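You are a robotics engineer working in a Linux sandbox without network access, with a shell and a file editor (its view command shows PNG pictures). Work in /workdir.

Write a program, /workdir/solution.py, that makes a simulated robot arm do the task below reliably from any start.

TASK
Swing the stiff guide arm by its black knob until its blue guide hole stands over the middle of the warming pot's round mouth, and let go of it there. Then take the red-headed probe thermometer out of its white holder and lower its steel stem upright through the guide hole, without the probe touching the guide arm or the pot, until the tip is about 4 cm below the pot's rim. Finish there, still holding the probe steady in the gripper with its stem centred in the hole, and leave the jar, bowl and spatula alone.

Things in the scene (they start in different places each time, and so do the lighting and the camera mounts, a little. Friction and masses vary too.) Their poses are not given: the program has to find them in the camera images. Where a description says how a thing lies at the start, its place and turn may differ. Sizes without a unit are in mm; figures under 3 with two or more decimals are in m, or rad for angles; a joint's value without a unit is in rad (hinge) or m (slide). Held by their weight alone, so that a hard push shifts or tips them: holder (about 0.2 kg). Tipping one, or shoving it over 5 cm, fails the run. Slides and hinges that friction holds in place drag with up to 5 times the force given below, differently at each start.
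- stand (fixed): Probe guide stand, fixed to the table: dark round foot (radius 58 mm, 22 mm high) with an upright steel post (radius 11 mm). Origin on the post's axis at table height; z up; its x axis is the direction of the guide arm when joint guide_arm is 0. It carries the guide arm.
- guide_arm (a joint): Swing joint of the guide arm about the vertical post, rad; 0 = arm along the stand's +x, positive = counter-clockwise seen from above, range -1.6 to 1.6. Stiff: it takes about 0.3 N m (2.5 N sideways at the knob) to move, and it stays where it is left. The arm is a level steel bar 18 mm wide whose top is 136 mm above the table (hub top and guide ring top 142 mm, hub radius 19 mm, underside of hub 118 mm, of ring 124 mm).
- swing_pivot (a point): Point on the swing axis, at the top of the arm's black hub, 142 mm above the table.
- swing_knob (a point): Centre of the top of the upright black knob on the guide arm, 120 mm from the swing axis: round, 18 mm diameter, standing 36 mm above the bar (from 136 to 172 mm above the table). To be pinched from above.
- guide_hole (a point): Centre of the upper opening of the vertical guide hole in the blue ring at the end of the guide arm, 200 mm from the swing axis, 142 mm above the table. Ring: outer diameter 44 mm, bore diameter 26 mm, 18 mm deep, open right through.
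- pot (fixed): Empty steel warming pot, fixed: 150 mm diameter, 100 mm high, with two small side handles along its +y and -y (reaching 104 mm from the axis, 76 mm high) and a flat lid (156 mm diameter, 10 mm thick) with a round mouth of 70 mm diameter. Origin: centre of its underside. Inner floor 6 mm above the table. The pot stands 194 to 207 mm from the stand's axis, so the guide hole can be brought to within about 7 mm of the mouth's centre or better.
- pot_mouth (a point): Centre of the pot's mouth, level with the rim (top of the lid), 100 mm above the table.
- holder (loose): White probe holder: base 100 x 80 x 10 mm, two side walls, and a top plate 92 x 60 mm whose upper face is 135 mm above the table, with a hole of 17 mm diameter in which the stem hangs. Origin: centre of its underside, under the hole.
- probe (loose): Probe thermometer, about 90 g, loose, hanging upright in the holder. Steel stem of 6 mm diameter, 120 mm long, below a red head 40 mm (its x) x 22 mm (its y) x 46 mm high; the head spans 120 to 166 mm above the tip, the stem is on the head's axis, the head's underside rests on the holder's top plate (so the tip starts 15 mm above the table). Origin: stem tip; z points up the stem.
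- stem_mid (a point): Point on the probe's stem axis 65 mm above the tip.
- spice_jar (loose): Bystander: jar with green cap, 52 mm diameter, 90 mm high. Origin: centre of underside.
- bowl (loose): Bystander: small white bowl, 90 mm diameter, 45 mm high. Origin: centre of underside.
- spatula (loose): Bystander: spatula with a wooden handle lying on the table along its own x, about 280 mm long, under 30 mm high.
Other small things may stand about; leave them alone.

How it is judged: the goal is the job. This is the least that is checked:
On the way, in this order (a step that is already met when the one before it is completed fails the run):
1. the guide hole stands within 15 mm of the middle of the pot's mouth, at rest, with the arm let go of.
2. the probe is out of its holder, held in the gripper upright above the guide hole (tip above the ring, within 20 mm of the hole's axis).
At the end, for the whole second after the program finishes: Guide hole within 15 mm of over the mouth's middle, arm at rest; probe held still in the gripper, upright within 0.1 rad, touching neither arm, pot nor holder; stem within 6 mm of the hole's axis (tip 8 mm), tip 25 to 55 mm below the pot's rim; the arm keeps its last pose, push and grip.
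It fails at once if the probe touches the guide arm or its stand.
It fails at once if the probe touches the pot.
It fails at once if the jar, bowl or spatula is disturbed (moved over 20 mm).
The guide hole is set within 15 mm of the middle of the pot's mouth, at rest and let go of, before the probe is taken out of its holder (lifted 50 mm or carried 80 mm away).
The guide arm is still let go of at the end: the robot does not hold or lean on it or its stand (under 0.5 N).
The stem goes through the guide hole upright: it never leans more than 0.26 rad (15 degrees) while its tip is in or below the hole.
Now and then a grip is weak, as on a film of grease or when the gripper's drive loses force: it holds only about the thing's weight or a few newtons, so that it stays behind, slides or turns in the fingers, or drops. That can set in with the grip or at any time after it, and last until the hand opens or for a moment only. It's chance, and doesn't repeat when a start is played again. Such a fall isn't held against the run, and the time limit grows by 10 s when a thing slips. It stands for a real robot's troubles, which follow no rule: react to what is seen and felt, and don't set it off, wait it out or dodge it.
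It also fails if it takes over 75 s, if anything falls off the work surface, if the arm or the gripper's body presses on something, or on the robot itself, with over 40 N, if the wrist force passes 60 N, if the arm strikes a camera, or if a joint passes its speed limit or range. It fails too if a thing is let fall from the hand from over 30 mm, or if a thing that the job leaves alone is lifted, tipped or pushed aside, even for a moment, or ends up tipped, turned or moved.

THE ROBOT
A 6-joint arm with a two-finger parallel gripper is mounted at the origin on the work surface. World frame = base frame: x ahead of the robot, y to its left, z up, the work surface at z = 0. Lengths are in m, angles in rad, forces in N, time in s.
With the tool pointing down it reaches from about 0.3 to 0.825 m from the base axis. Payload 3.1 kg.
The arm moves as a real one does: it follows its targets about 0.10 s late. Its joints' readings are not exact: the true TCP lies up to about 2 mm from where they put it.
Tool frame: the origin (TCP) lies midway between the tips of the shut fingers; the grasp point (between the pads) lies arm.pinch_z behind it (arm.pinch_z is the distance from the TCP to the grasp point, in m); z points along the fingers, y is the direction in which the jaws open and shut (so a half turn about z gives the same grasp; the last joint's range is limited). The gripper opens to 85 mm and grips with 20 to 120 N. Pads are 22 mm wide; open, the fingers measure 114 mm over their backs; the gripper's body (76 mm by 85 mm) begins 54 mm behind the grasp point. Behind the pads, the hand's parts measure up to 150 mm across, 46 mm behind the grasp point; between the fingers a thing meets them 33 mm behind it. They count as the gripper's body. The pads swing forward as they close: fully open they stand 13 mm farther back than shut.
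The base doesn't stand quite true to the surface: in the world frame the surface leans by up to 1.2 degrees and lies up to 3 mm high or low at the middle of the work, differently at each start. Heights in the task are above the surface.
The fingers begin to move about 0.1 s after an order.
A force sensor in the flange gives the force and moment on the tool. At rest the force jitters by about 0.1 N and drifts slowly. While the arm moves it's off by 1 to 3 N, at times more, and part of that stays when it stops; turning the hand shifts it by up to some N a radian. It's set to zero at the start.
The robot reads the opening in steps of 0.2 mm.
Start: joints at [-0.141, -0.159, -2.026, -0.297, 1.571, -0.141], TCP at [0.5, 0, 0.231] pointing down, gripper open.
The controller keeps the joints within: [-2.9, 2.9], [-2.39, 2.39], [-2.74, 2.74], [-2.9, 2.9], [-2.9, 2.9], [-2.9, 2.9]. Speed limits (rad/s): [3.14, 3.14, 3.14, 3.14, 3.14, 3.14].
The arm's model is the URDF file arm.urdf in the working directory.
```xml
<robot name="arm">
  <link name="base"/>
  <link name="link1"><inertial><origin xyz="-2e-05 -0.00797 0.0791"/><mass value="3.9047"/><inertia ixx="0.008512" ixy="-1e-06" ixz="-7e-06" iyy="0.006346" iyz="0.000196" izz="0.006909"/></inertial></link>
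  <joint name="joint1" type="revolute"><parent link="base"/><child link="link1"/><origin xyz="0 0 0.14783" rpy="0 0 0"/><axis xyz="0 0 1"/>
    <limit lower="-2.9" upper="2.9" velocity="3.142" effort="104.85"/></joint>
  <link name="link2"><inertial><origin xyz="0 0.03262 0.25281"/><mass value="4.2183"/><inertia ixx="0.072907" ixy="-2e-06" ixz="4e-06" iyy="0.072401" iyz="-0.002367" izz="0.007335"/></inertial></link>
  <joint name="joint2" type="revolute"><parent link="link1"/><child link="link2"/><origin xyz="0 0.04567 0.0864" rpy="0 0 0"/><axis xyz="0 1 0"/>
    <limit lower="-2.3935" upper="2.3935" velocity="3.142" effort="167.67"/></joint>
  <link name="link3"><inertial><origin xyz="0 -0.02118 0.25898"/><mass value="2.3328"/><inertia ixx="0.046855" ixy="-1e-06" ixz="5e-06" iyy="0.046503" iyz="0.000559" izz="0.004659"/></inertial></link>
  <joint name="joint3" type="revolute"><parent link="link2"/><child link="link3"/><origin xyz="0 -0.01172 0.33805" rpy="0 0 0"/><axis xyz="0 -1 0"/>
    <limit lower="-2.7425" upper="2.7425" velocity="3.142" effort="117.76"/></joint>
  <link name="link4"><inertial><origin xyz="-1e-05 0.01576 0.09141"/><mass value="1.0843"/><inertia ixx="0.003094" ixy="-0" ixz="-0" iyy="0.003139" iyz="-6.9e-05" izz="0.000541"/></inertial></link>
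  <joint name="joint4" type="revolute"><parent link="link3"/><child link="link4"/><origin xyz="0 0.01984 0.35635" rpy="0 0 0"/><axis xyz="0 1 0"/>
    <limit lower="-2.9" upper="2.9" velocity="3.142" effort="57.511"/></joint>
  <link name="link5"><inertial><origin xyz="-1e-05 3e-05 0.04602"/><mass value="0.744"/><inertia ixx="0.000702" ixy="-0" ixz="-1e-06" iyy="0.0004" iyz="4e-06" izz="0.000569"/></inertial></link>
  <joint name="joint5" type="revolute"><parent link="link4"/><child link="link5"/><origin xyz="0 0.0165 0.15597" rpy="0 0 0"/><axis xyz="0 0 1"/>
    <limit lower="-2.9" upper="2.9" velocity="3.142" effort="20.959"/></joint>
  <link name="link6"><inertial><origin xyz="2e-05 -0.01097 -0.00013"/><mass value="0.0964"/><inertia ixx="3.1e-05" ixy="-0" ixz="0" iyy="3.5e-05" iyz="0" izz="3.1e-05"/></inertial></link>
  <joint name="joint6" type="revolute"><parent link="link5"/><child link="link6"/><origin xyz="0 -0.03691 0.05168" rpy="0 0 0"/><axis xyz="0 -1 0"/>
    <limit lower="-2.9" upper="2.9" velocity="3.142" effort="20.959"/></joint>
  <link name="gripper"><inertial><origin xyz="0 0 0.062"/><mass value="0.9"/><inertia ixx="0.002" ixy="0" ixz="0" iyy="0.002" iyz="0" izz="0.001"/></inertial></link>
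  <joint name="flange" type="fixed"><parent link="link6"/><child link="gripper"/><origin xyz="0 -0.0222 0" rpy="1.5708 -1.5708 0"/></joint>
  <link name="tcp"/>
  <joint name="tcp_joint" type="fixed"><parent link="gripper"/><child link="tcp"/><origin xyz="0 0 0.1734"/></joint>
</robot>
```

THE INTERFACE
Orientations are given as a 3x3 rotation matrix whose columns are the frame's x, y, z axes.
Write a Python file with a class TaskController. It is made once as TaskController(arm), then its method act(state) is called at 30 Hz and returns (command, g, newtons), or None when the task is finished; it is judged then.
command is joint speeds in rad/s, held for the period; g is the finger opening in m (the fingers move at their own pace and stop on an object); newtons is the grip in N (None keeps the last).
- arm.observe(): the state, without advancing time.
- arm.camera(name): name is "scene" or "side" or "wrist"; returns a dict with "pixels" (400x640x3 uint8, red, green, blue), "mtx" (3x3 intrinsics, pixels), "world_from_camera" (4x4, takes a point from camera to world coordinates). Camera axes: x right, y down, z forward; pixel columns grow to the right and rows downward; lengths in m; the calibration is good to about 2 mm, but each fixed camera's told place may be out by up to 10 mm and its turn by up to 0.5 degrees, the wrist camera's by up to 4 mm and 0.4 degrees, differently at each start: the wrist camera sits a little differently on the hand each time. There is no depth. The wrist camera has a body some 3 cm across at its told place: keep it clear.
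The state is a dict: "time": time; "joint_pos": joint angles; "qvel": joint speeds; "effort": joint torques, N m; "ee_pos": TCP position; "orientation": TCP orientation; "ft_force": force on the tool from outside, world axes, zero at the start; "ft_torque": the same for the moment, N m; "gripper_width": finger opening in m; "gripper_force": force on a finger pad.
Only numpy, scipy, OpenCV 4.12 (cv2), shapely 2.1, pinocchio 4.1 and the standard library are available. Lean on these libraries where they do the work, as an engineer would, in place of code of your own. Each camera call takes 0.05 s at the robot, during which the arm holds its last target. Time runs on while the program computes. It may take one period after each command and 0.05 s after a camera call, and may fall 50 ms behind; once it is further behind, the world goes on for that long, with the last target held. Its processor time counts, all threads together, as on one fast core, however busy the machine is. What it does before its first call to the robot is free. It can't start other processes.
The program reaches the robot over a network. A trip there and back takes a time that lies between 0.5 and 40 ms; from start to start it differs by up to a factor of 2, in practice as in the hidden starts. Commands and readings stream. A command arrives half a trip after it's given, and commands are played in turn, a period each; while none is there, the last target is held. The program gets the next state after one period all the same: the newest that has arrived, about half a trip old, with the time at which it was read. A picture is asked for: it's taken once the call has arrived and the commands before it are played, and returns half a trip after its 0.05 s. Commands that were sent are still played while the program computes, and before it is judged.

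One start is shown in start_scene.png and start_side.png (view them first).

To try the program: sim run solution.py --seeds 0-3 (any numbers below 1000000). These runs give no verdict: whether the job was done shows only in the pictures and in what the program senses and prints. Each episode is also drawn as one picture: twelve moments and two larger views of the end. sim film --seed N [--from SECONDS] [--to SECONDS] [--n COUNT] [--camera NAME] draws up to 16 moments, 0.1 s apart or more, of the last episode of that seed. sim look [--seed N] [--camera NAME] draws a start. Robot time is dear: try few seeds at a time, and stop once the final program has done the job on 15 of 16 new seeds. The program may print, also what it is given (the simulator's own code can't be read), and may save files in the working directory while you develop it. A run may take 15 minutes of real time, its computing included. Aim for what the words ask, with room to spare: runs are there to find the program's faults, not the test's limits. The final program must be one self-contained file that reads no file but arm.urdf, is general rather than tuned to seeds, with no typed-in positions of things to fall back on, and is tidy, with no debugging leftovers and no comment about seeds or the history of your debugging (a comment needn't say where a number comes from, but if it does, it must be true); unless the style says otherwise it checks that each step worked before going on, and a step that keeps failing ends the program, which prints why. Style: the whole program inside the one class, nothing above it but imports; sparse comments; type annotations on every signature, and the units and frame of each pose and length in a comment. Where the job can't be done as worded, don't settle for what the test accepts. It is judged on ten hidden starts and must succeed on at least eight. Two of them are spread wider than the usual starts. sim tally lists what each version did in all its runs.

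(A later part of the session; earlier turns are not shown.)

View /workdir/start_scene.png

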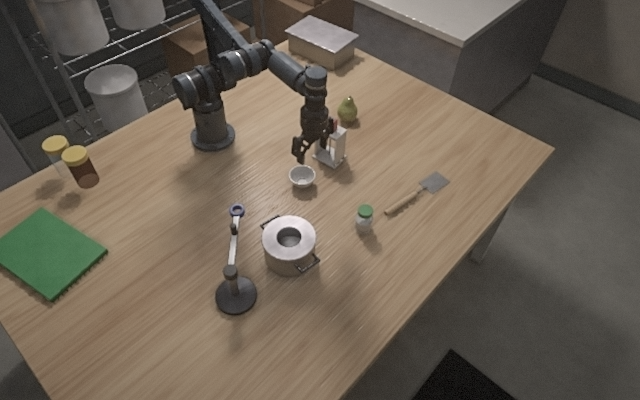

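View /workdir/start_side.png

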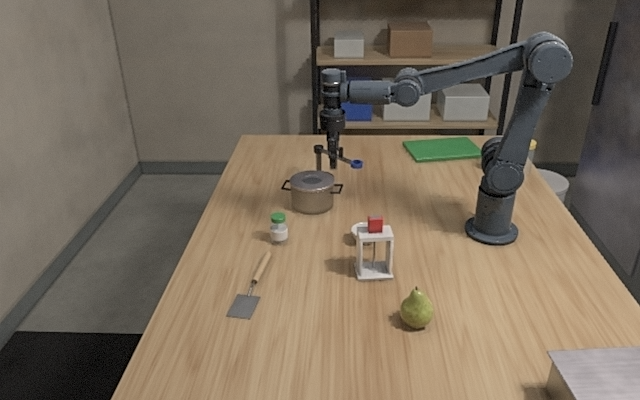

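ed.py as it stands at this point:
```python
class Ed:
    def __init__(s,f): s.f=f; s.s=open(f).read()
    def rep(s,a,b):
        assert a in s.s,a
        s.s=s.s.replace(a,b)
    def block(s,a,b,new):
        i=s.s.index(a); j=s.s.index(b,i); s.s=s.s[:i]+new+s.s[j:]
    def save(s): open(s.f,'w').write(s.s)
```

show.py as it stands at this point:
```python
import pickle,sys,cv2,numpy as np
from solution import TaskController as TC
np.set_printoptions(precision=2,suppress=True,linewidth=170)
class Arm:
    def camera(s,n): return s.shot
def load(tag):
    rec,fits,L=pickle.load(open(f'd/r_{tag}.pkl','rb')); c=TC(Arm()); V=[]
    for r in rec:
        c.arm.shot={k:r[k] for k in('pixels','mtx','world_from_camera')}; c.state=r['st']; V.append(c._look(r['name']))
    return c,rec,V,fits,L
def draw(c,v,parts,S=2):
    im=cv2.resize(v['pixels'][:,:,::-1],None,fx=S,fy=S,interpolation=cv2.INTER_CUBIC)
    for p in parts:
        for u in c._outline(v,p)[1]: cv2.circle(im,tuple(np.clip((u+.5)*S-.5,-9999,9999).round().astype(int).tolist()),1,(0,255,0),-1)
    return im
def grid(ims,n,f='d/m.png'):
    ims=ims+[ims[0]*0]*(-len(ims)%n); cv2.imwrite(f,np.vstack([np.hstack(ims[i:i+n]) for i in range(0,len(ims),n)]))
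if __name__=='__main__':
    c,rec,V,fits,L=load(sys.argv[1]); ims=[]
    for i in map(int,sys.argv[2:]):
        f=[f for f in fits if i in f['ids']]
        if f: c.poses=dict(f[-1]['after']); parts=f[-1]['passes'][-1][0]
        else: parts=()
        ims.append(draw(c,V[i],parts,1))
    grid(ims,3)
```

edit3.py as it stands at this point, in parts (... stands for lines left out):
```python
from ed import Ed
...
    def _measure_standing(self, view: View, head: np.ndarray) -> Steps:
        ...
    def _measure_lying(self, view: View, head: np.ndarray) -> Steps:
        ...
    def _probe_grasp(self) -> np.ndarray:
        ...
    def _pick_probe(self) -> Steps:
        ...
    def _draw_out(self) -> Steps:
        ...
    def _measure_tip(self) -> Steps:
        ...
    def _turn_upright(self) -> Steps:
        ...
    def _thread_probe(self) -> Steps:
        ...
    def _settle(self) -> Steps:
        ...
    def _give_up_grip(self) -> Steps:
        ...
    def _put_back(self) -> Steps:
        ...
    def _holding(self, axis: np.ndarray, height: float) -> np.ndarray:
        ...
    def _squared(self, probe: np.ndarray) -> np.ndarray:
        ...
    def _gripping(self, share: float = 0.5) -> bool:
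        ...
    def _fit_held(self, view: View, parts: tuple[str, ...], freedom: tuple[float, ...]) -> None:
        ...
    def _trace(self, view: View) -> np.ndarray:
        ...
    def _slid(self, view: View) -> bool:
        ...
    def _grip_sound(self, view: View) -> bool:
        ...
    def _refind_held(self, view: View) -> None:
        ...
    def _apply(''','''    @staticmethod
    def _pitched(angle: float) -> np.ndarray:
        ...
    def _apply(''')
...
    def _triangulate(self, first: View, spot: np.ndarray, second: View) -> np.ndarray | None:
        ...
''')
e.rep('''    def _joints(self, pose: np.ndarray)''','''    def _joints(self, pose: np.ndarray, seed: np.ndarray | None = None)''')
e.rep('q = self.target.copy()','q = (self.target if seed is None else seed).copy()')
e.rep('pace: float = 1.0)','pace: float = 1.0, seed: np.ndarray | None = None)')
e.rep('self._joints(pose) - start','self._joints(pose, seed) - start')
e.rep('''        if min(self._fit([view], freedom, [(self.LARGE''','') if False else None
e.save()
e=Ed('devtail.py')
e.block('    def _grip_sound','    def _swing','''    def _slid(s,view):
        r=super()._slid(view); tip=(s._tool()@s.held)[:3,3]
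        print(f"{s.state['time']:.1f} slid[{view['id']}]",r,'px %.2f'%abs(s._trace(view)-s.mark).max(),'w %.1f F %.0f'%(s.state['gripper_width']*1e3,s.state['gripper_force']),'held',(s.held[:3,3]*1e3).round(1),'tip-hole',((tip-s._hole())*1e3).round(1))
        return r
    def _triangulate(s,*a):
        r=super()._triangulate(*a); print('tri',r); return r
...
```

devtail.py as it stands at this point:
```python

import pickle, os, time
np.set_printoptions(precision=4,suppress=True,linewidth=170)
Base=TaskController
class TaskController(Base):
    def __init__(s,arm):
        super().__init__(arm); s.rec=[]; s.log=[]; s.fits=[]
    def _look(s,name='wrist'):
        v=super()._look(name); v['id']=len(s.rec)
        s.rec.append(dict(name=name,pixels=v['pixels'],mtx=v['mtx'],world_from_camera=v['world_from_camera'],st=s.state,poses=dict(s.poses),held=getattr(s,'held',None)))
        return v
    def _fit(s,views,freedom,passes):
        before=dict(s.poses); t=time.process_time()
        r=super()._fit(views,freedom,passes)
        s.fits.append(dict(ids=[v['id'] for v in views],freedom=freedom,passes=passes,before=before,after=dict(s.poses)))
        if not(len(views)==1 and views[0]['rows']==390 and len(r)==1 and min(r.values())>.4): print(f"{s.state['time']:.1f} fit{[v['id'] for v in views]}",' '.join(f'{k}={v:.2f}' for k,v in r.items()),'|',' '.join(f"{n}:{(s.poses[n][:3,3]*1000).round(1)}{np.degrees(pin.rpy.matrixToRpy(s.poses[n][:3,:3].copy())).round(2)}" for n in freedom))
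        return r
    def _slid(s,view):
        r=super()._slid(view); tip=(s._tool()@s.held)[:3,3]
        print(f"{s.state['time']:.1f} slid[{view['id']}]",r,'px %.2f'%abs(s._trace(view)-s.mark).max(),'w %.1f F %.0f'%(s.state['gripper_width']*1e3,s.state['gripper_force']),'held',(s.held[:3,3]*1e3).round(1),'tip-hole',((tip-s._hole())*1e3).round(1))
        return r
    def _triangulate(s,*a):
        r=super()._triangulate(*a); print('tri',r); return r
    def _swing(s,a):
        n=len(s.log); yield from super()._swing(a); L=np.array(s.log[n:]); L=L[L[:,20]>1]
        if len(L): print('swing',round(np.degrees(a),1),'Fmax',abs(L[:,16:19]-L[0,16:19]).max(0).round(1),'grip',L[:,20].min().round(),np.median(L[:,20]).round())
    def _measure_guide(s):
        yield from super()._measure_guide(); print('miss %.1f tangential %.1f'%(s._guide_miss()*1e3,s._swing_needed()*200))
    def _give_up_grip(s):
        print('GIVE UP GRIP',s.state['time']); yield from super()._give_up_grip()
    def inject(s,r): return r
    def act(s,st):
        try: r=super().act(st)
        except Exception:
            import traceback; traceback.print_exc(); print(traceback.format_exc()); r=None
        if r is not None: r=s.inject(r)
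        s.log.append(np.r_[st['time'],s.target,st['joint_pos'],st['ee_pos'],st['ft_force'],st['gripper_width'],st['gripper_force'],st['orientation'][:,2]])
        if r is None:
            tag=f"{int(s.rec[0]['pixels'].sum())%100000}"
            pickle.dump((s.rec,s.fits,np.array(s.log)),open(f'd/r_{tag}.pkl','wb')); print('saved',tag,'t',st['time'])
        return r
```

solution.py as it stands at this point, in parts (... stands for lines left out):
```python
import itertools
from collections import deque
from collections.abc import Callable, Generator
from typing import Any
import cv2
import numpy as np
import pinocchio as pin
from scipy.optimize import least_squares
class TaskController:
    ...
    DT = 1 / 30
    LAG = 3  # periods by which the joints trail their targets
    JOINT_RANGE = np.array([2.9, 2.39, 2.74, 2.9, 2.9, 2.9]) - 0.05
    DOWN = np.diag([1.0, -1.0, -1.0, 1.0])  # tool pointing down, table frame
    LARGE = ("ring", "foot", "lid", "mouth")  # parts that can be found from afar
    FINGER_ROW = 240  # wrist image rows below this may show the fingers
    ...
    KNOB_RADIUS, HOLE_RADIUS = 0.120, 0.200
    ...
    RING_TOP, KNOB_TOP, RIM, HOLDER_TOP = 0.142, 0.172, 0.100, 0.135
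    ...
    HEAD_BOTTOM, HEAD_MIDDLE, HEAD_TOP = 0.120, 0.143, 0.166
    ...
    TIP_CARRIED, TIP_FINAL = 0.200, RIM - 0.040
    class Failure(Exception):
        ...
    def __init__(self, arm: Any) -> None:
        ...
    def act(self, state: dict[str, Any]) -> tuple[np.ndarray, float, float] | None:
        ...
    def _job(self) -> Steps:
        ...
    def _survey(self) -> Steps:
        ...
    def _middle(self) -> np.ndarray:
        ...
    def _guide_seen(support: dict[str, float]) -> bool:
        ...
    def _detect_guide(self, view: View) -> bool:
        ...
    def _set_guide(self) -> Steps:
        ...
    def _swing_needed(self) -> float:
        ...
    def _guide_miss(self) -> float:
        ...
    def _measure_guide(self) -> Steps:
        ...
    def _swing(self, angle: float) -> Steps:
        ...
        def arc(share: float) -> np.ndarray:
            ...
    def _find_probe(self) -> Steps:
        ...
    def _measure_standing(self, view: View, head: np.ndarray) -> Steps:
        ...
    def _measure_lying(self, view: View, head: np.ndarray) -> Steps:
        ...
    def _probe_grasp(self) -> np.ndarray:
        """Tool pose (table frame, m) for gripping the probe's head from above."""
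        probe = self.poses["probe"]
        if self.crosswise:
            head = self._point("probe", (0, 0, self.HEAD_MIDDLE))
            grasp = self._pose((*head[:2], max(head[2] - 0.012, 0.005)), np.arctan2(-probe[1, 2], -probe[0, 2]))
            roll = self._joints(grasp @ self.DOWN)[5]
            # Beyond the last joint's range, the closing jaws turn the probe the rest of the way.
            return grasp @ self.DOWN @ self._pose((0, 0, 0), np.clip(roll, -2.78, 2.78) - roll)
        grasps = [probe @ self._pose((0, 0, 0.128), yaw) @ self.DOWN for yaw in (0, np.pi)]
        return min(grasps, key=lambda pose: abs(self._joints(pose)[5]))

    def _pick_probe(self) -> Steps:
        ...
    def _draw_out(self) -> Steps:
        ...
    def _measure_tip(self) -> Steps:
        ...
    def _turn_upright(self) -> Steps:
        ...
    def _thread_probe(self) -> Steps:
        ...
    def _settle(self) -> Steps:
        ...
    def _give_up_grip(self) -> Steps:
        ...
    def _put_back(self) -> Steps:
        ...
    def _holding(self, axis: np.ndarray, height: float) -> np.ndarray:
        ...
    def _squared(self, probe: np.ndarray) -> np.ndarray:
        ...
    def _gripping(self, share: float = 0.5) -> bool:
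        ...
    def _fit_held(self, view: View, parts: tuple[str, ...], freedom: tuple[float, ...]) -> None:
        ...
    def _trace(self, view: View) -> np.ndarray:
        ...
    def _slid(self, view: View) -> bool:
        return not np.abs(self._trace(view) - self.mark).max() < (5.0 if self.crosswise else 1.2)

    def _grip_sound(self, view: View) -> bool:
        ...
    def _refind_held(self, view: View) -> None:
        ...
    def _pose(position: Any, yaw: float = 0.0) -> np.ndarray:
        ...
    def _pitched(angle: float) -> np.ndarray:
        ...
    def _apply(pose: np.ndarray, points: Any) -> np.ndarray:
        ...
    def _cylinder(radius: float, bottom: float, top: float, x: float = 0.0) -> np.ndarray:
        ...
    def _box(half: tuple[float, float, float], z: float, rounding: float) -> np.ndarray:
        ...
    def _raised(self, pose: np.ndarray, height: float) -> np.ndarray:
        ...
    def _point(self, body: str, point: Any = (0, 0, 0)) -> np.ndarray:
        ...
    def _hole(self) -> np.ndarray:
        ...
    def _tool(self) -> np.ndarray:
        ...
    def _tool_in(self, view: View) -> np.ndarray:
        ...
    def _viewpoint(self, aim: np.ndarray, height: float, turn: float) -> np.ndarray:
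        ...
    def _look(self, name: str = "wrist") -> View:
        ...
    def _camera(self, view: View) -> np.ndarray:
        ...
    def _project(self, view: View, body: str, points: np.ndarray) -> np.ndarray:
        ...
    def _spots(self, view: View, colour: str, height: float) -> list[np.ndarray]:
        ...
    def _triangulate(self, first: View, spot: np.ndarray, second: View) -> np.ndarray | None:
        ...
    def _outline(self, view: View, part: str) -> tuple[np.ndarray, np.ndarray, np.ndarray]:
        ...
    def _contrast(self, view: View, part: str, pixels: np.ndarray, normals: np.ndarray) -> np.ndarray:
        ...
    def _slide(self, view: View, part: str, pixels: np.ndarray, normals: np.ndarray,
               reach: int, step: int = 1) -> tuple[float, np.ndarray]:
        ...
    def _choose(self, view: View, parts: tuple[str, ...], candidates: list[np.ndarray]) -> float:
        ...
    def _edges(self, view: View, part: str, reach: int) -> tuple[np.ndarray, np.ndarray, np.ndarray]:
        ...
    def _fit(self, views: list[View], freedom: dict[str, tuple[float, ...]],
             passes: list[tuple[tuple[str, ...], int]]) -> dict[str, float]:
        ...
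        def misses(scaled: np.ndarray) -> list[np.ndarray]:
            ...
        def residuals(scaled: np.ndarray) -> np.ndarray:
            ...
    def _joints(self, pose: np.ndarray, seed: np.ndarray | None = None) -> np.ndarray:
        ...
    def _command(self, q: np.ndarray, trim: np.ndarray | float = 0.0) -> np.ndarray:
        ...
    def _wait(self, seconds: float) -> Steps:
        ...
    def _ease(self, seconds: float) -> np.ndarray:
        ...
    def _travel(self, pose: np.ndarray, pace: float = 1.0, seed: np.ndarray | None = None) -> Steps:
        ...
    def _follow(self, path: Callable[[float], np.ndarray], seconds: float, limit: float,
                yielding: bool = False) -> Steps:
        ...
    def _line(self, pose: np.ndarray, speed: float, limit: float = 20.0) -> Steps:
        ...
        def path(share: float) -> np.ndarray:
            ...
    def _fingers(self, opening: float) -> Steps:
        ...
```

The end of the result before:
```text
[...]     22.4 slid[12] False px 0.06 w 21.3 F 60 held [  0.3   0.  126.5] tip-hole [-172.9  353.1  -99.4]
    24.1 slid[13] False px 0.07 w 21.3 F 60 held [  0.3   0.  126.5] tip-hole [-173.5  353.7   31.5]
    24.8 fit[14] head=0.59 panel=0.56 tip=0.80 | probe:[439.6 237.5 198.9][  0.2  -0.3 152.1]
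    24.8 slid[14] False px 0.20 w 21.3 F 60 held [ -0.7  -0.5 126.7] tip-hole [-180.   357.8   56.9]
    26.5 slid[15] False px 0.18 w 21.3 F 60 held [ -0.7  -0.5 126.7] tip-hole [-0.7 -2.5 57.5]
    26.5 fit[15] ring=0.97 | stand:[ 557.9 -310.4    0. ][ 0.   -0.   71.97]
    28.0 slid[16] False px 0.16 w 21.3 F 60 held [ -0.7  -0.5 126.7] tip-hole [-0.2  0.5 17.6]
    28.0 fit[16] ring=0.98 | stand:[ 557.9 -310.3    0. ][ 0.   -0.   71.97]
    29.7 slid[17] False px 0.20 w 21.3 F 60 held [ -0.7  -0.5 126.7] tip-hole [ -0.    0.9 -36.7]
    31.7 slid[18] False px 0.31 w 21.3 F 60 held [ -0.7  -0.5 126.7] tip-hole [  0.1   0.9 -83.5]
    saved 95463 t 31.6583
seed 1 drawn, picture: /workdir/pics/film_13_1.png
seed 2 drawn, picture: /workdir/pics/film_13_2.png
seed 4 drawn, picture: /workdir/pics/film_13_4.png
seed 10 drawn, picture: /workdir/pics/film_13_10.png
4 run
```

```bash
cd /workdir; sim film --seed 4 --from 21.3 --to 26.1 --n 4 --camera wrist
```

```text
picture: /workdir/pics/part_0_4.png
```

View /workdir/pics/part_0_4.png

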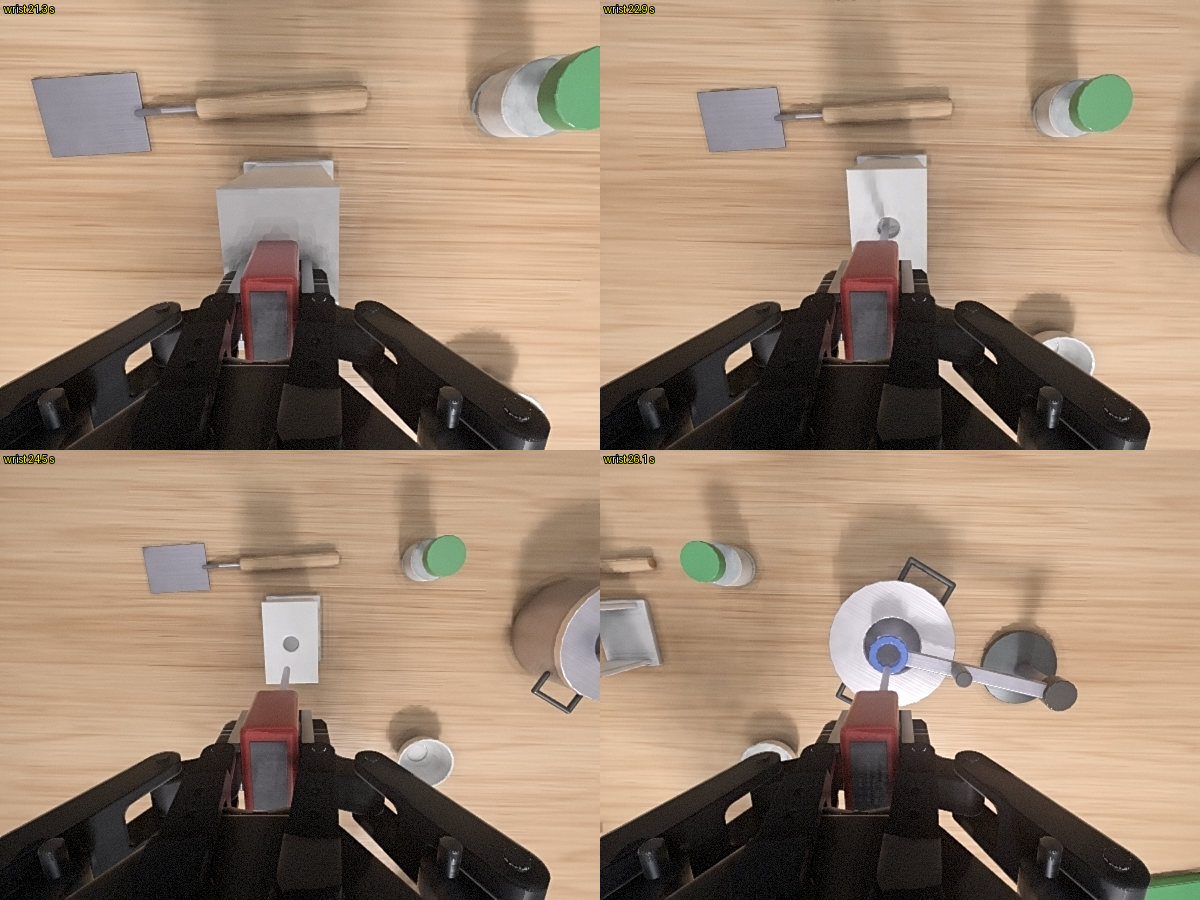

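```bash
cd /workdir; python3 - <<'E'
from ed import Ed
e=Ed('solution.py')
e.rep('(0, 0, 0.128)','(0, 0, 0.131)')
e.rep('''        return not np.abs(self._trace(view) - self.mark).max() < (5.0 if self.crosswise else 1.2)
''','''        near = self.mark[:, 1] < self.mark[:, 1].mean()  # the palm may hide the far half
        shift = np.abs(self._trace(view) - self.mark)[near]  # pixels
        return not (shift.size and shift.max() < (5.0 if self.crosswise else 1.2))
''')
e.save()
e=Ed('devtail.py')
e.rep("abs(s._trace(view)-s.mark).max()","np.max(abs(s._trace(view)-s.mark)[s.mark[:,1]<s.mark[:,1].mean()],initial=0)")
e.rep("        if r is None:\n","        if r is None or (st['time']>72 and not getattr(s,'sv',0)):\n            s.sv=1\n            if r is None: s._look('side'); s._look('scene')\n")
e.save()
E
cat > inj.py <<'E'
import sys
# usage: inj.py out method delay ticks opening
out,meth,delay,ticks,op=sys.argv[1:]
open(out,'w').write(open('solution.py').read()+open('devtail.py').read()+f'''
Dev=TaskController
class TaskController(Dev):
    t0=None; n=0
    def {meth}(s,*a):
        if s.t0 is None: s.t0=s.state['time']
        return (yield from super().{meth}(*a))
    def inject(s,r):
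        if s.t0 is not None and s.state['time']>s.t0+{delay} and s.n<{ticks}:
            if s.n==0: print('INJECT',s.state['time'])
            s.n+=1; return r[0],{op},r[2]
        return r
''')
E
python3 inj.py inj_drop.py _thread_probe 0.55 12 0.035; python3 inj.py inj_slide.py _thread_probe 0.6 2 0.024
sim run inj_slide.py --seeds 4; sim run inj_drop.py --seeds 3
```

```text
seed 4: ran (50.5 s, 0.39 s of it while the program computed)
  peaks (forces smoothed over 0.04 s; joint_speed as a share of its limit): {'wrist_N': 17.37, 'joint_speed': 0.71}
  printed:
    0.0 fit[0] ring=0.70 foot=0.86 lid=0.77 mouth=1.00 | stand:[ 602.  -325.6    0. ][  0.    -0.   134.24] pot:[ 644.5 -129.8    0. ][ 0. -0. 78.]
    2.1 fit[1] ring=1.00 foot=0.95 lid=0.98 mouth=1.00 | stand:[ 614.5 -326.1    0. ][  0.    -0.   134.92] pot:[ 658.7 -133.7    0. ][ 0. -0. 78.] table:[ 0.   0.  -5.9][ 0. -0.  0.]
    6.2 fit[1, 2, 3] ring=1.00 foot=0.84 lid=0.97 mouth=1.00 knob=0.90 hub=0.43 | mount:[-1.9  1.8  0.4][0.01 0.15 0.08] table:[0.  0.  0.9][0.43 0.36 0.  ] stand:[ 612.5 -325.2    0. ][  0.    -0.   134.69] pot:[ 656.5 -132.5    0. ][ 0. -0. 78.]
    swing -57.5 Fmax [13.   6.8 20.5] grip 6.0 34.0
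    15.1 fit[4] ring=1.00 hub=0.50 | stand:[ 612.7 -325.5    0. ][ 0.   -0.   77.91]
    miss 3.2 tangential -2.4
    tri [0.6535 0.2741 0.1555]
    17.4 fit[8] head=0.89 panel=1.00 | probe:[652.1 274.7  11.2][ 0.   -0.    1.86]
    19.2 fit[8, 9, 10] head=0.94 panel=0.94 | probe:[652.  274.5  10.8][ 0.   -0.    1.77]
    22.1 slid[12] False px 0.07 w 21.3 F 61 held [  0.8   0.  129.4] tip-hole [  -2.8  405.3 -104.9]
    23.7 slid[13] False px 0.09 w 21.3 F 61 held [  0.8   0.  129.4] tip-hole [ -2.5 403.6  25.3]
    24.4 fit[14] head=0.50 panel=1.00 tip=0.64 | probe:[640.9 275.6 199.9][-0.12  0.33  1.85]
    24.4 slid[14] False px 0.16 w 21.3 F 60 held [ -2.   -0.1 130.1] tip-hole [-13.7 405.6  57.9]
    INJECT 25.0
    26.0 fit[15] panel=0.06 | probe:[ 654.8 -131.8  200.6][-0.07 -0.03  1.79]
    26.0 fit[15] panel=0.06 | probe:[ 654.8 -131.8  200.6][-0.07 -0.03  1.79]
    26.0 slid[15] True px nan w 20.3 F 63 held [ -2.   -0.1 130.1] tip-hole [ 0.2 -0.8 58.7]
    GIVE UP GRIP 26.0333
    26.0 fit[16] head=0.86 panel=1.00 | probe:[ 655.  -130.9  171.8][-0.09  0.27  2.06]
    28.3 fit[17] head=0.97 panel=1.00 tip=0.59 | probe:[641.4 279.1 199.4][0.26 0.36 2.49]
    28.3 slid[17] False px 0.21 w 20.3 F 63 held [ -2.9   0.  158.9] tip-hole [-13.3 409.2  57.4]
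    tri [0.6556 0.2735 0.1559]
    35.2 fit[21] head=0.92 panel=1.00 | probe:[654.4 274.3  11.1][ 0.   -0.    3.95]
    37.1 fit[21, 22, 23] head=0.95 panel=1.00 | probe:[654.1 274.   10.9][ 0.   -0.    3.62]
    39.9 slid[25] False px 0.07 w 21.3 F 60 held [  0.7  -0.  129.4] tip-hole [  -0.3  404.  -104.7]
    41.5 slid[26] False px 0.02 w 21.3 F 60 held [  0.7  -0.  129.4] tip-hole [ -0.  402.3  25.4]
    42.2 fit[27] head=0.47 panel=1.00 tip=0.61 | probe:[640.8 275.8 200.2][-0.14  0.35  3.86]
    42.2 slid[27] False px 0.23 w 21.3 F 60 held [ -1.9  -0.  129.9] tip-hole [-13.8 405.7  58.1]
    43.9 slid[28] False px 0.55 w 21.3 F 60 held [ -1.9  -0.  129.9] tip-hole [ 0.1 -1.1 58.7]
    43.9 fit[28] ring=0.97 | stand:[ 612.5 -325.8    0. ][ 0.   -0.   77.96]
    45.3 slid[29] False px 0.27 w 21.3 F 60 held [ -1.9  -0.  129.9] tip-hole [ 0.  -0.3 18.9]
    45.3 fit[29] ring=0.97 | stand:[ 612.5 -326.     0. ][ 0.   -0.   77.95]
    47.4 slid[30] False px 0.31 w 21.3 F 60 held [ -1.9  -0.  129.9] tip-hole [  0.2   0.7 -36. ]
    49.0 slid[31] False px 0.19 w 21.3 F 60 held [ -1.9  -0.  129.9] tip-hole [ -0.   -0.2 -83.1]
    saved 28232 t 49.025
seed 4 drawn, picture: /workdir/pics/film_14_4.png
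1 run
seed 3: ran (48.64 s, 0.28 s of it while the program computed)
  peaks (forces smoothed over 0.04 s; joint_speed as a share of its limit): {'wrist_N': 11.91, 'joint_speed': 0.7}
  printed:
    0.0 fit[0] ring=0.98 foot=0.91 lid=0.95 mouth=1.00 | stand:[ 622.1 -235.8    0. ][  0.   -0.  136.3] pot:[615.5 -38.8   0. ][ 0. -0. 93.]
    2.1 fit[1] ring=0.00 foot=0.00 lid=0.02 mouth=0.00 | stand:[ 223.8 -850.8    0. ][  0.  -0. 120.] pot:[ 238.1 -656.5    0. ][ 0. -0. 84.] table:[0.  0.  0.5][ 0. -0.  0.]
    2.1 fit[1] ring=1.00 foot=0.92 lid=1.00 mouth=1.00 | stand:[ 616.4 -225.7    0. ][  0.    -0.   136.71] pot:[614.7 -32.3   0. ][ 0. -0. 93.] table:[ 0.   0.  -5.6][ 0. -0.  0.]
    6.3 fit[1, 2, 3] ring=0.98 foot=0.80 lid=0.97 mouth=1.00 knob=0.66 hub=0.53 | mount:[-2.   1.3  0.1][-0.01  0.19  0.05] table:[ 0.   0.  -9.6][ 0.83 -0.58 -0.  ] stand:[ 614.  -226.2    0. ][  0.    -0.   135.72] pot:[614.5 -31.    0. ][ 0. -0. 93.]
    swing -45.9 Fmax [ 9.6  3.7 11.9] grip 3.0 33.0
    14.7 fit[4] ring=1.00 hub=0.56 | stand:[ 614.  -226.3    0. ][ 0.   -0.   89.93]
    miss 4.8 tangential -0.3
    tri [0.463  0.2639 0.1577]
    17.0 fit[8] head=0.98 panel=1.00 | probe:[462.3 264.7  12.4][ 0.   -0.    3.89]
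    18.9 fit[8, 9, 10] head=0.93 panel=1.00 | probe:[462.2 264.6  12.6][ 0.   -0.    3.44]
    21.8 slid[12] False px 0.09 w 21.3 F 61 held [ -0.2  -0.  130.6] tip-hole [-152.6  291.3 -103.4]
    23.4 slid[13] False px 0.42 w 21.3 F 61 held [ -0.2  -0.  130.6] tip-hole [-152.4  290.    27.4]
    24.1 fit[14] head=0.73 panel=1.00 tip=0.77 | probe:[455.2 262.9 200.1][-0.21 -0.27  3.47]
    24.1 slid[14] False px 0.25 w 21.3 F 61 held [ -0.    0.  130.4] tip-hole [-159.1  289.1   58.1]
    INJECT 24.6333
    GIVE UP GRIP 25.6667
    tri [0.6586 0.0205 0.1306]
    28.9 fit[19] head=0.88 stem=0.88 | probe:[533.1  91.3 119. ][179.54  89.7  150.48]
    32.1 fit[19, 20, 21] head=0.69 stem=0.77 | probe:[533.6  90.9 122.2][47.86 89.4  18.51]
    36.8 slid[23] False px 1.68 w 21.1 F 63 held [142.5   0.  -12.3] tip-hole [-80.  117.    2.1]
    38.5 slid[24] False px 1.84 w 21.1 F 63 held [142.5   0.  -12.3] tip-hole [-80.5 116.3 234.8]
    38.5 fit[24] head=0.67 stem=0.41 | probe:[534.7  88.5 375.1][25.73 89.68 -3.31]
    42.3 slid[25] False px 1.61 w 21.1 F 63 held [141.1  -0.9 -10.9] tip-hole [ 0.2 -1.  58.5]
    43.8 slid[26] False px 1.42 w 21.1 F 63 held [141.1  -0.9 -10.9] tip-hole [ 0. -0. 19.]
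    45.5 slid[27] False px 1.50 w 21.1 F 63 held [141.1  -0.9 -10.9] tip-hole [ -0.  -0. -36.]
    47.2 slid[28] False px 1.60 w 21.1 F 63 held [141.1  -0.9 -10.9] tip-hole [ -0.   -0.2 -83.1]
    saved 41806 t 47.1667
seed 3 drawn, picture: /workdir/pics/film_15_3.png
1 run
```

View /workdir/pics/film_15_3.png

```bash
cd /workdir; cat > a6.py <<'E'
from show import *
def zoom(c,v,p,half,S):
    u=c._project(v,'stand',np.array([p]))[0]
    return cv2.resize(cv2.getRectSubPix(v['pixels'],(2*half,2*half),(float(u[0]),float(u[1])))[:,:,::-1],None,fx=S,fy=S,interpolation=cv2.INTER_CUBIC)
if __name__=='__main__':
  ims=[]
  for t in sys.argv[1:]:
    c,rec,V,fits,L=load(t); c.poses=dict(rec[-1]['poses'])
    ims+=[zoom(c,V[-2],(.2,0,.142),30,8),zoom(c,V[-1],(.2,0,.142),30,8),zoom(c,V[-4],(.2,0,.142),48,5),zoom(c,V[-3],(.2,0,.142),48,5)]
  grid(ims,4)
E
python3 a6.py 28232 41806; cp d/m.png d/m2.png; python3 show.py 41806 18 19 20 21 22 24 25 27 28
```

View /workdir/d/m2.png

View /workdir/d/m.png

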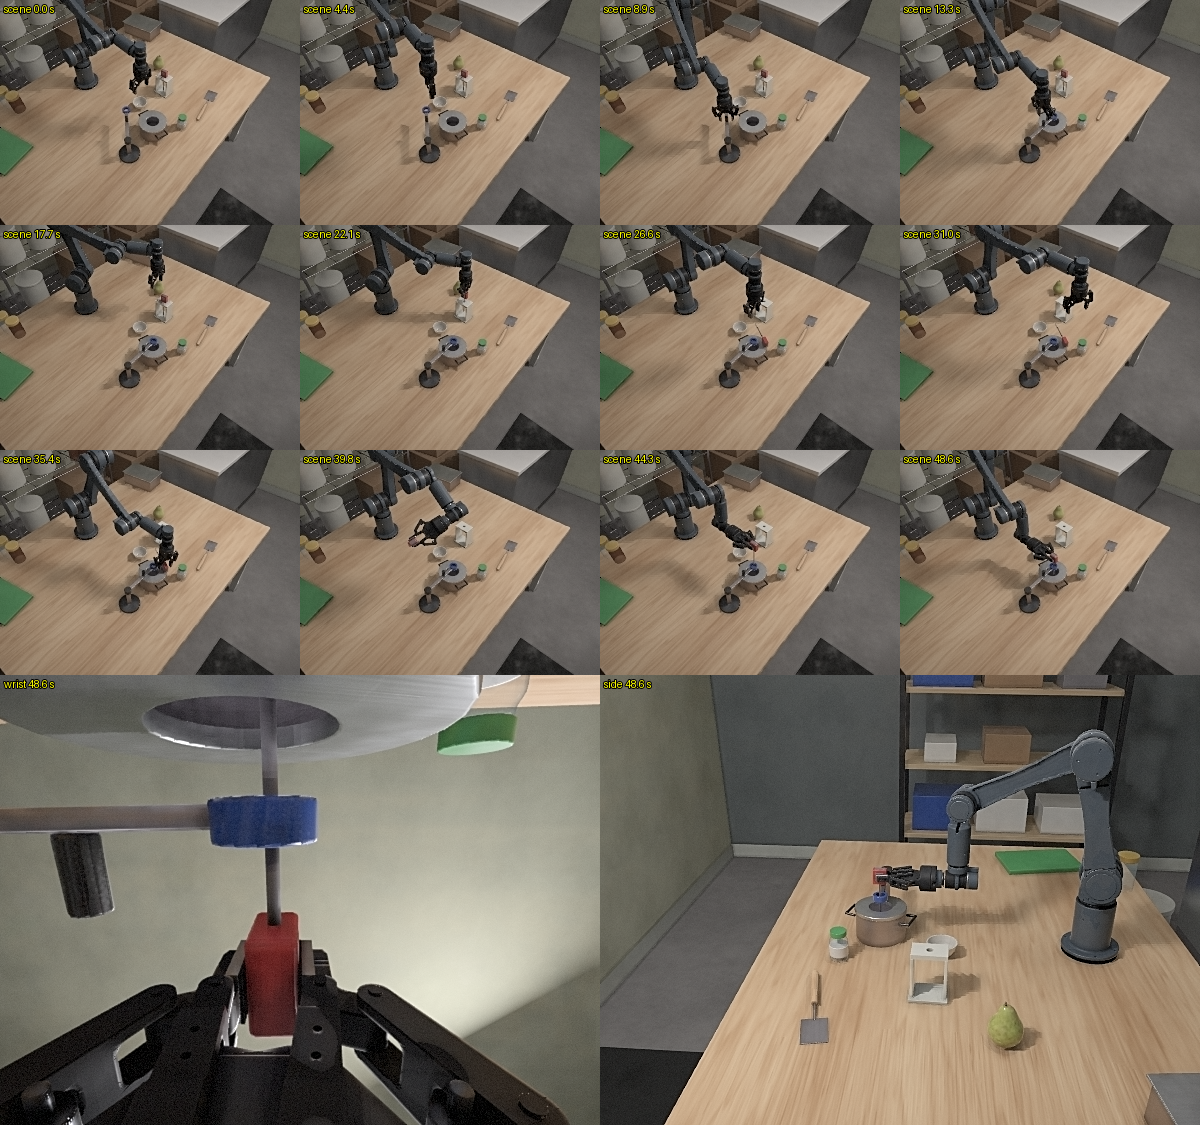

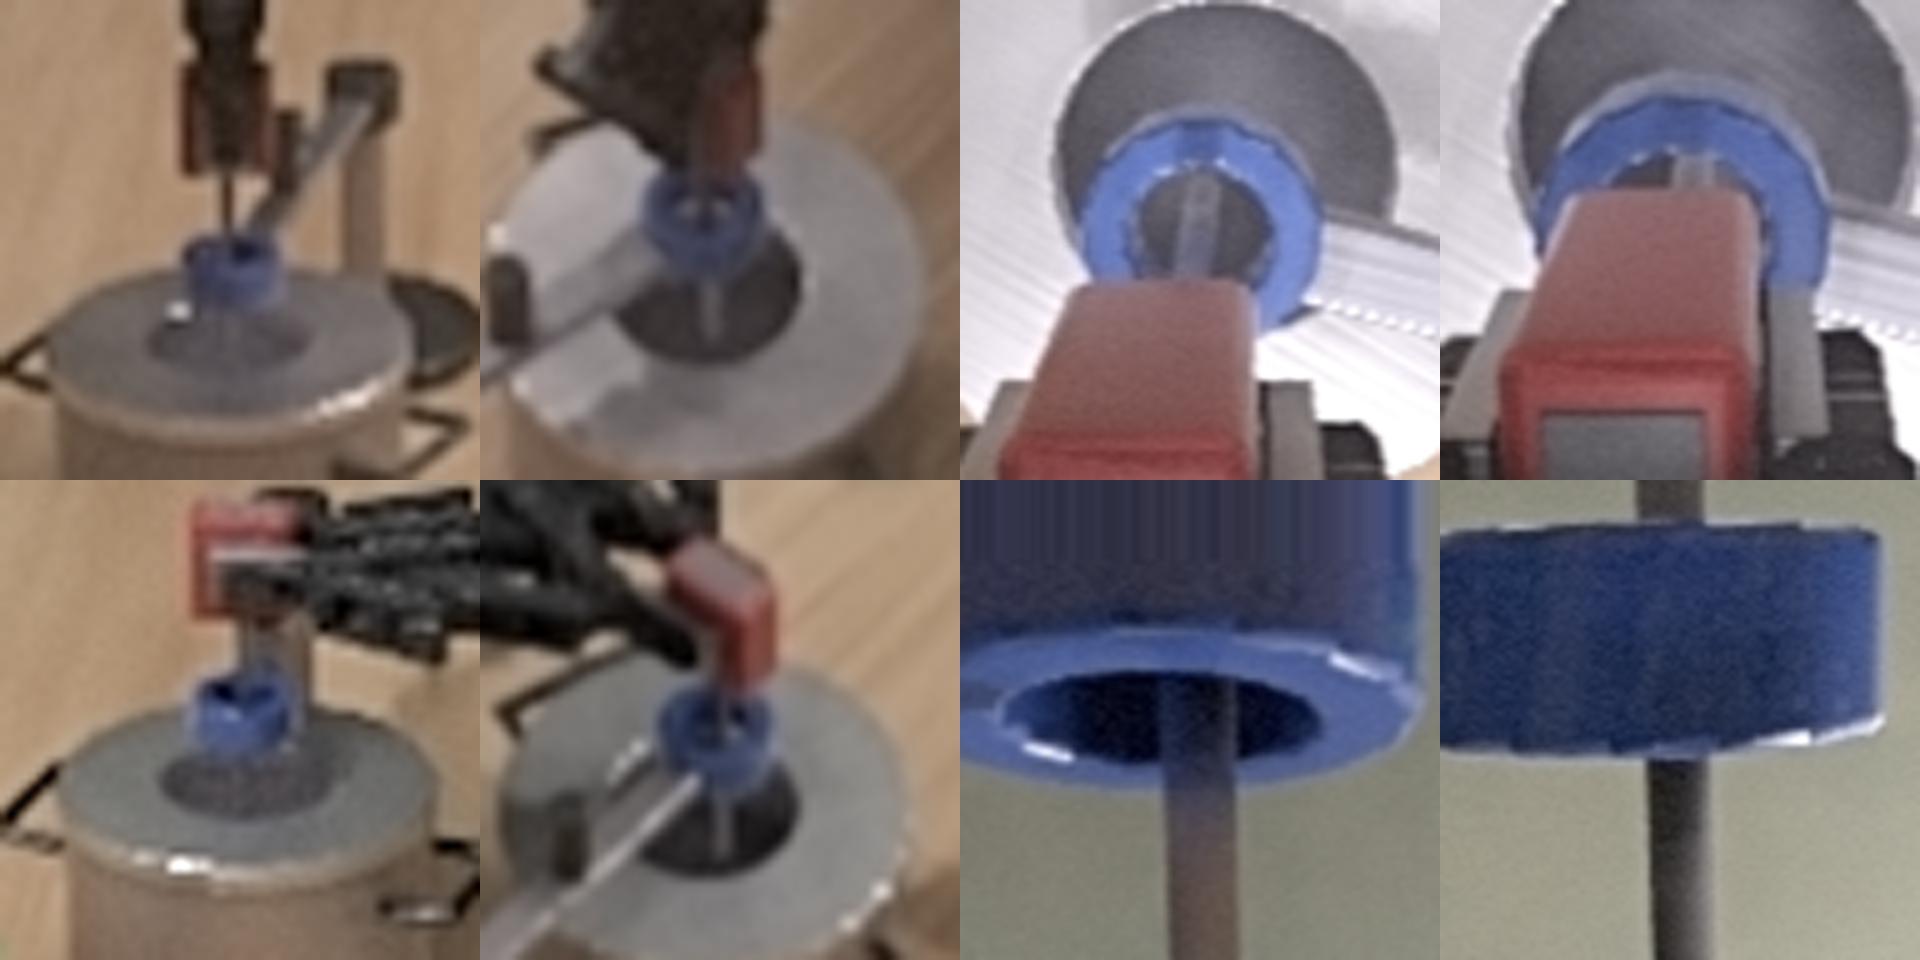

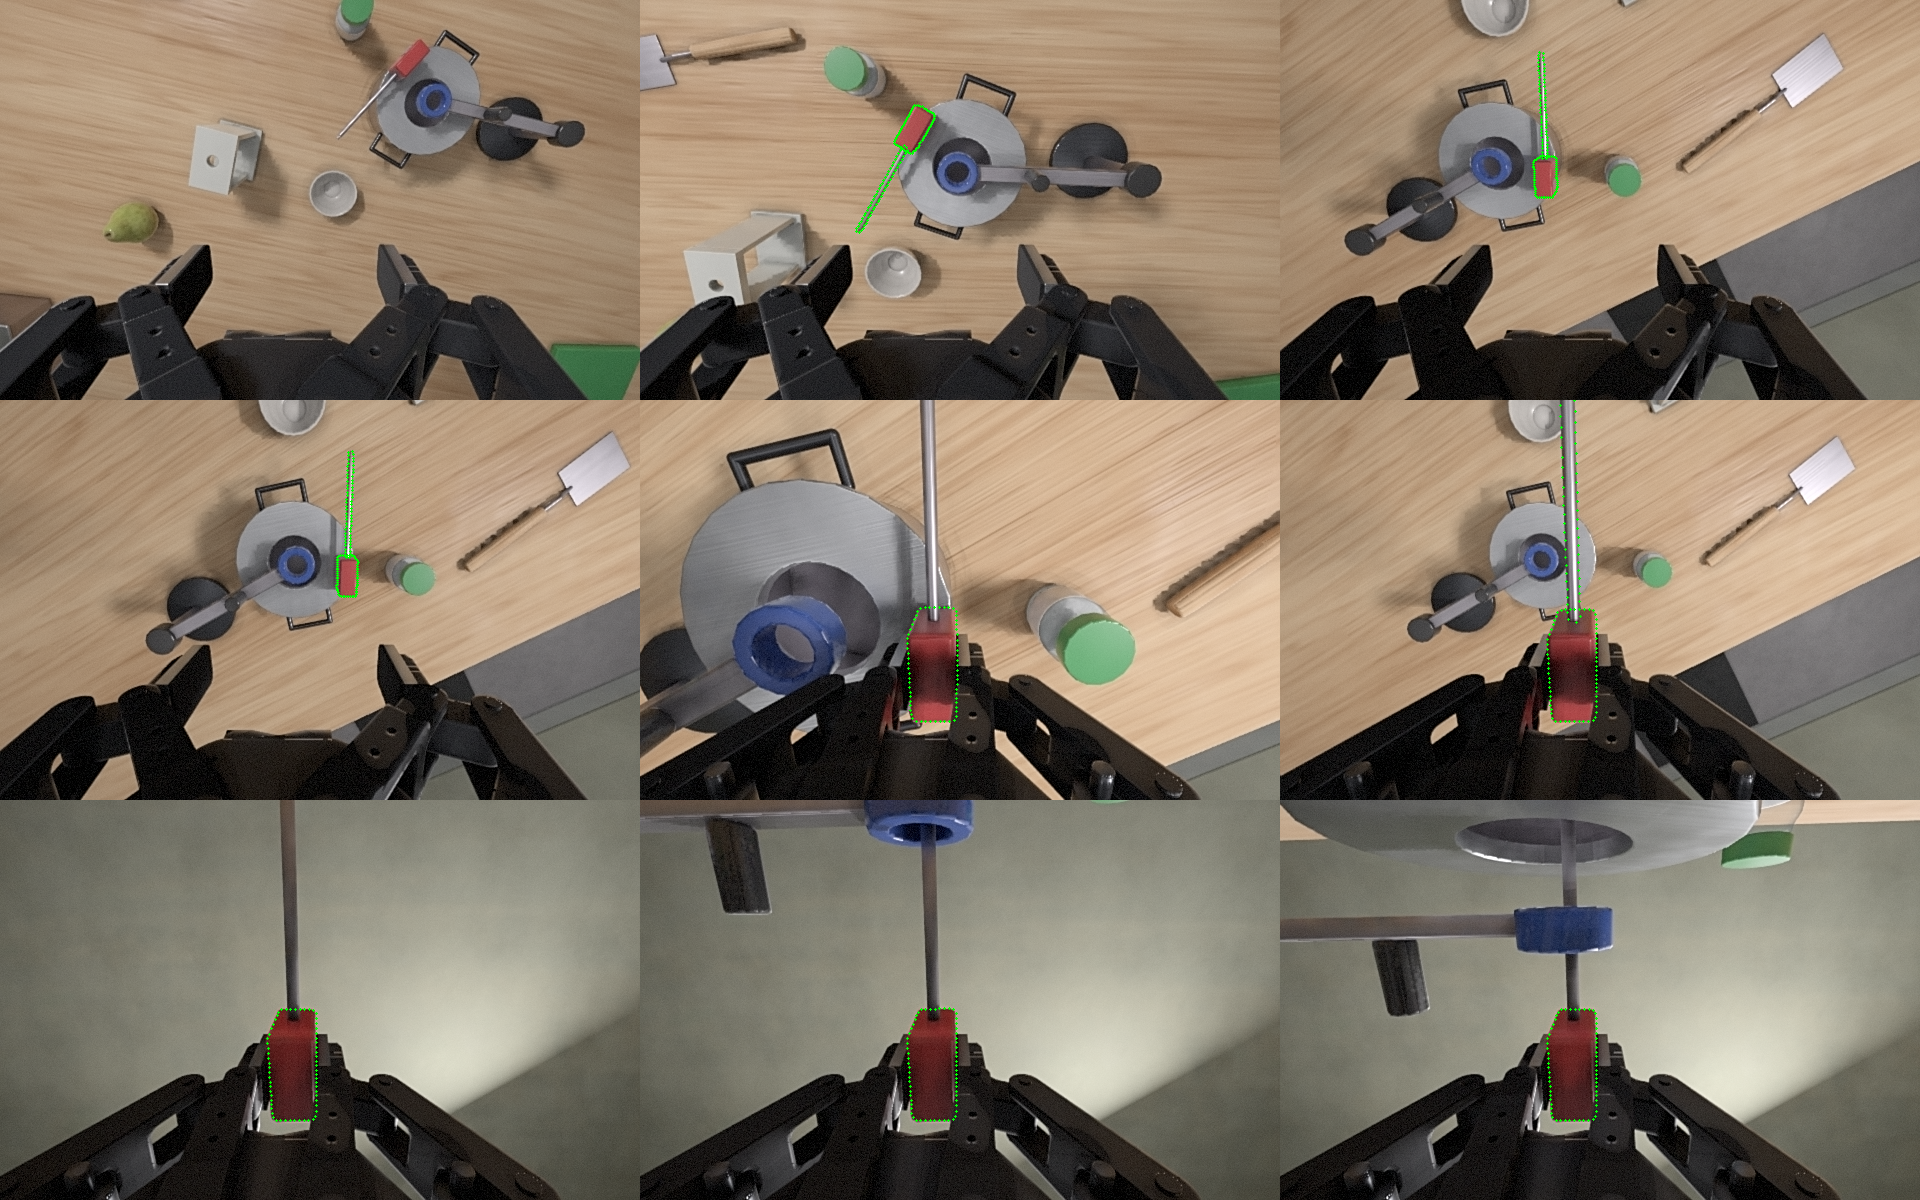

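```bash
cd /workdir; cat > a7.py <<'E'
from show import *
ims=[]
def z(c,v,half=20,S=12):
    u=c._project(v,'probe',np.array([(0,0,.008)]))[0]
    return cv2.resize(cv2.getRectSubPix(v['pixels'],(2*half,2*half),(float(u[0]),float(u[1])))[:,:,::-1],None,fx=S,fy=S,interpolation=cv2.INTER_CUBIC)
c,rec,V,fits,L=load('41806')
for i in (19,20,21,14):
    c.poses=dict([f for f in fits if i in f['ids']][0]['after']); ims.append(z(c,V[i]))
for t,i in (('28232',14),('86668',14),('89219',14),('95463',14)):
    c,rec,V,fits,L=load(t); c.poses=dict([f for f in fits if i in f['ids']][0]['after']); ims.append(z(c,V[i]))
grid(ims,4)
for t,i in (('41806',14),('28232',14),('28232',27),('86668',14),('89219',14),('95463',14)):
    c,rec,V,fits,L=load(t); r=rec[i]; c.poses=dict(r['poses']); r1=rec[1]
    T=np.eye(4);T[:3,:3]=r1['st']['orientation'];T[:3,3]=r1['st']['ee_pos']; c.camera_in_tool=np.linalg.inv(T)@r1['world_from_camera']
    o=''
    for pts in (c._cylinder(.003,.002,.07),np.r_[c._cylinder(.003,.006,.07),[(0,0,0)]],np.r_[c._cylinder(.003,.009,.07),[(0,0,0)]]):
        c.parts['tip']=('probe',pts,'dark'); c.held=r['held']; c._fit_held(V[i],('head','panel','tip'),(0.008, 0.002, 0.003, 0.012, 0.05, 0.02)); o+=str(((c.held-r['held'])[:3,3]*1e3).round(1))
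    print(t,o)
E
python3 a7.py
```

View /workdir/d/m.png

```text
41806 [ 0.1  0.  -0.2][ 1.   0.1 -0.2][ 1.7  0.3 -0.3]
28232 [-2.8 -0.1  0.8][-1.9  0.   0.7][-1.2  0.1  0.6]
28232 [-2.7 -0.   0.5][-1.8  0.1  0.6][-1.1  0.2  0.4]
86668 [-2.3 -0.3 -0.1][-1.4 -0.1 -0.1][-0.8  0.  -0.2]
89219 [-0.8 -0.4  0.2][ 0.2 -0.3  0.2][ 0.9 -0.2  0.1]
95463 [-1.  -0.5  0.1][-0.2 -0.4  0.1][ 0.5 -0.3  0.2]
```

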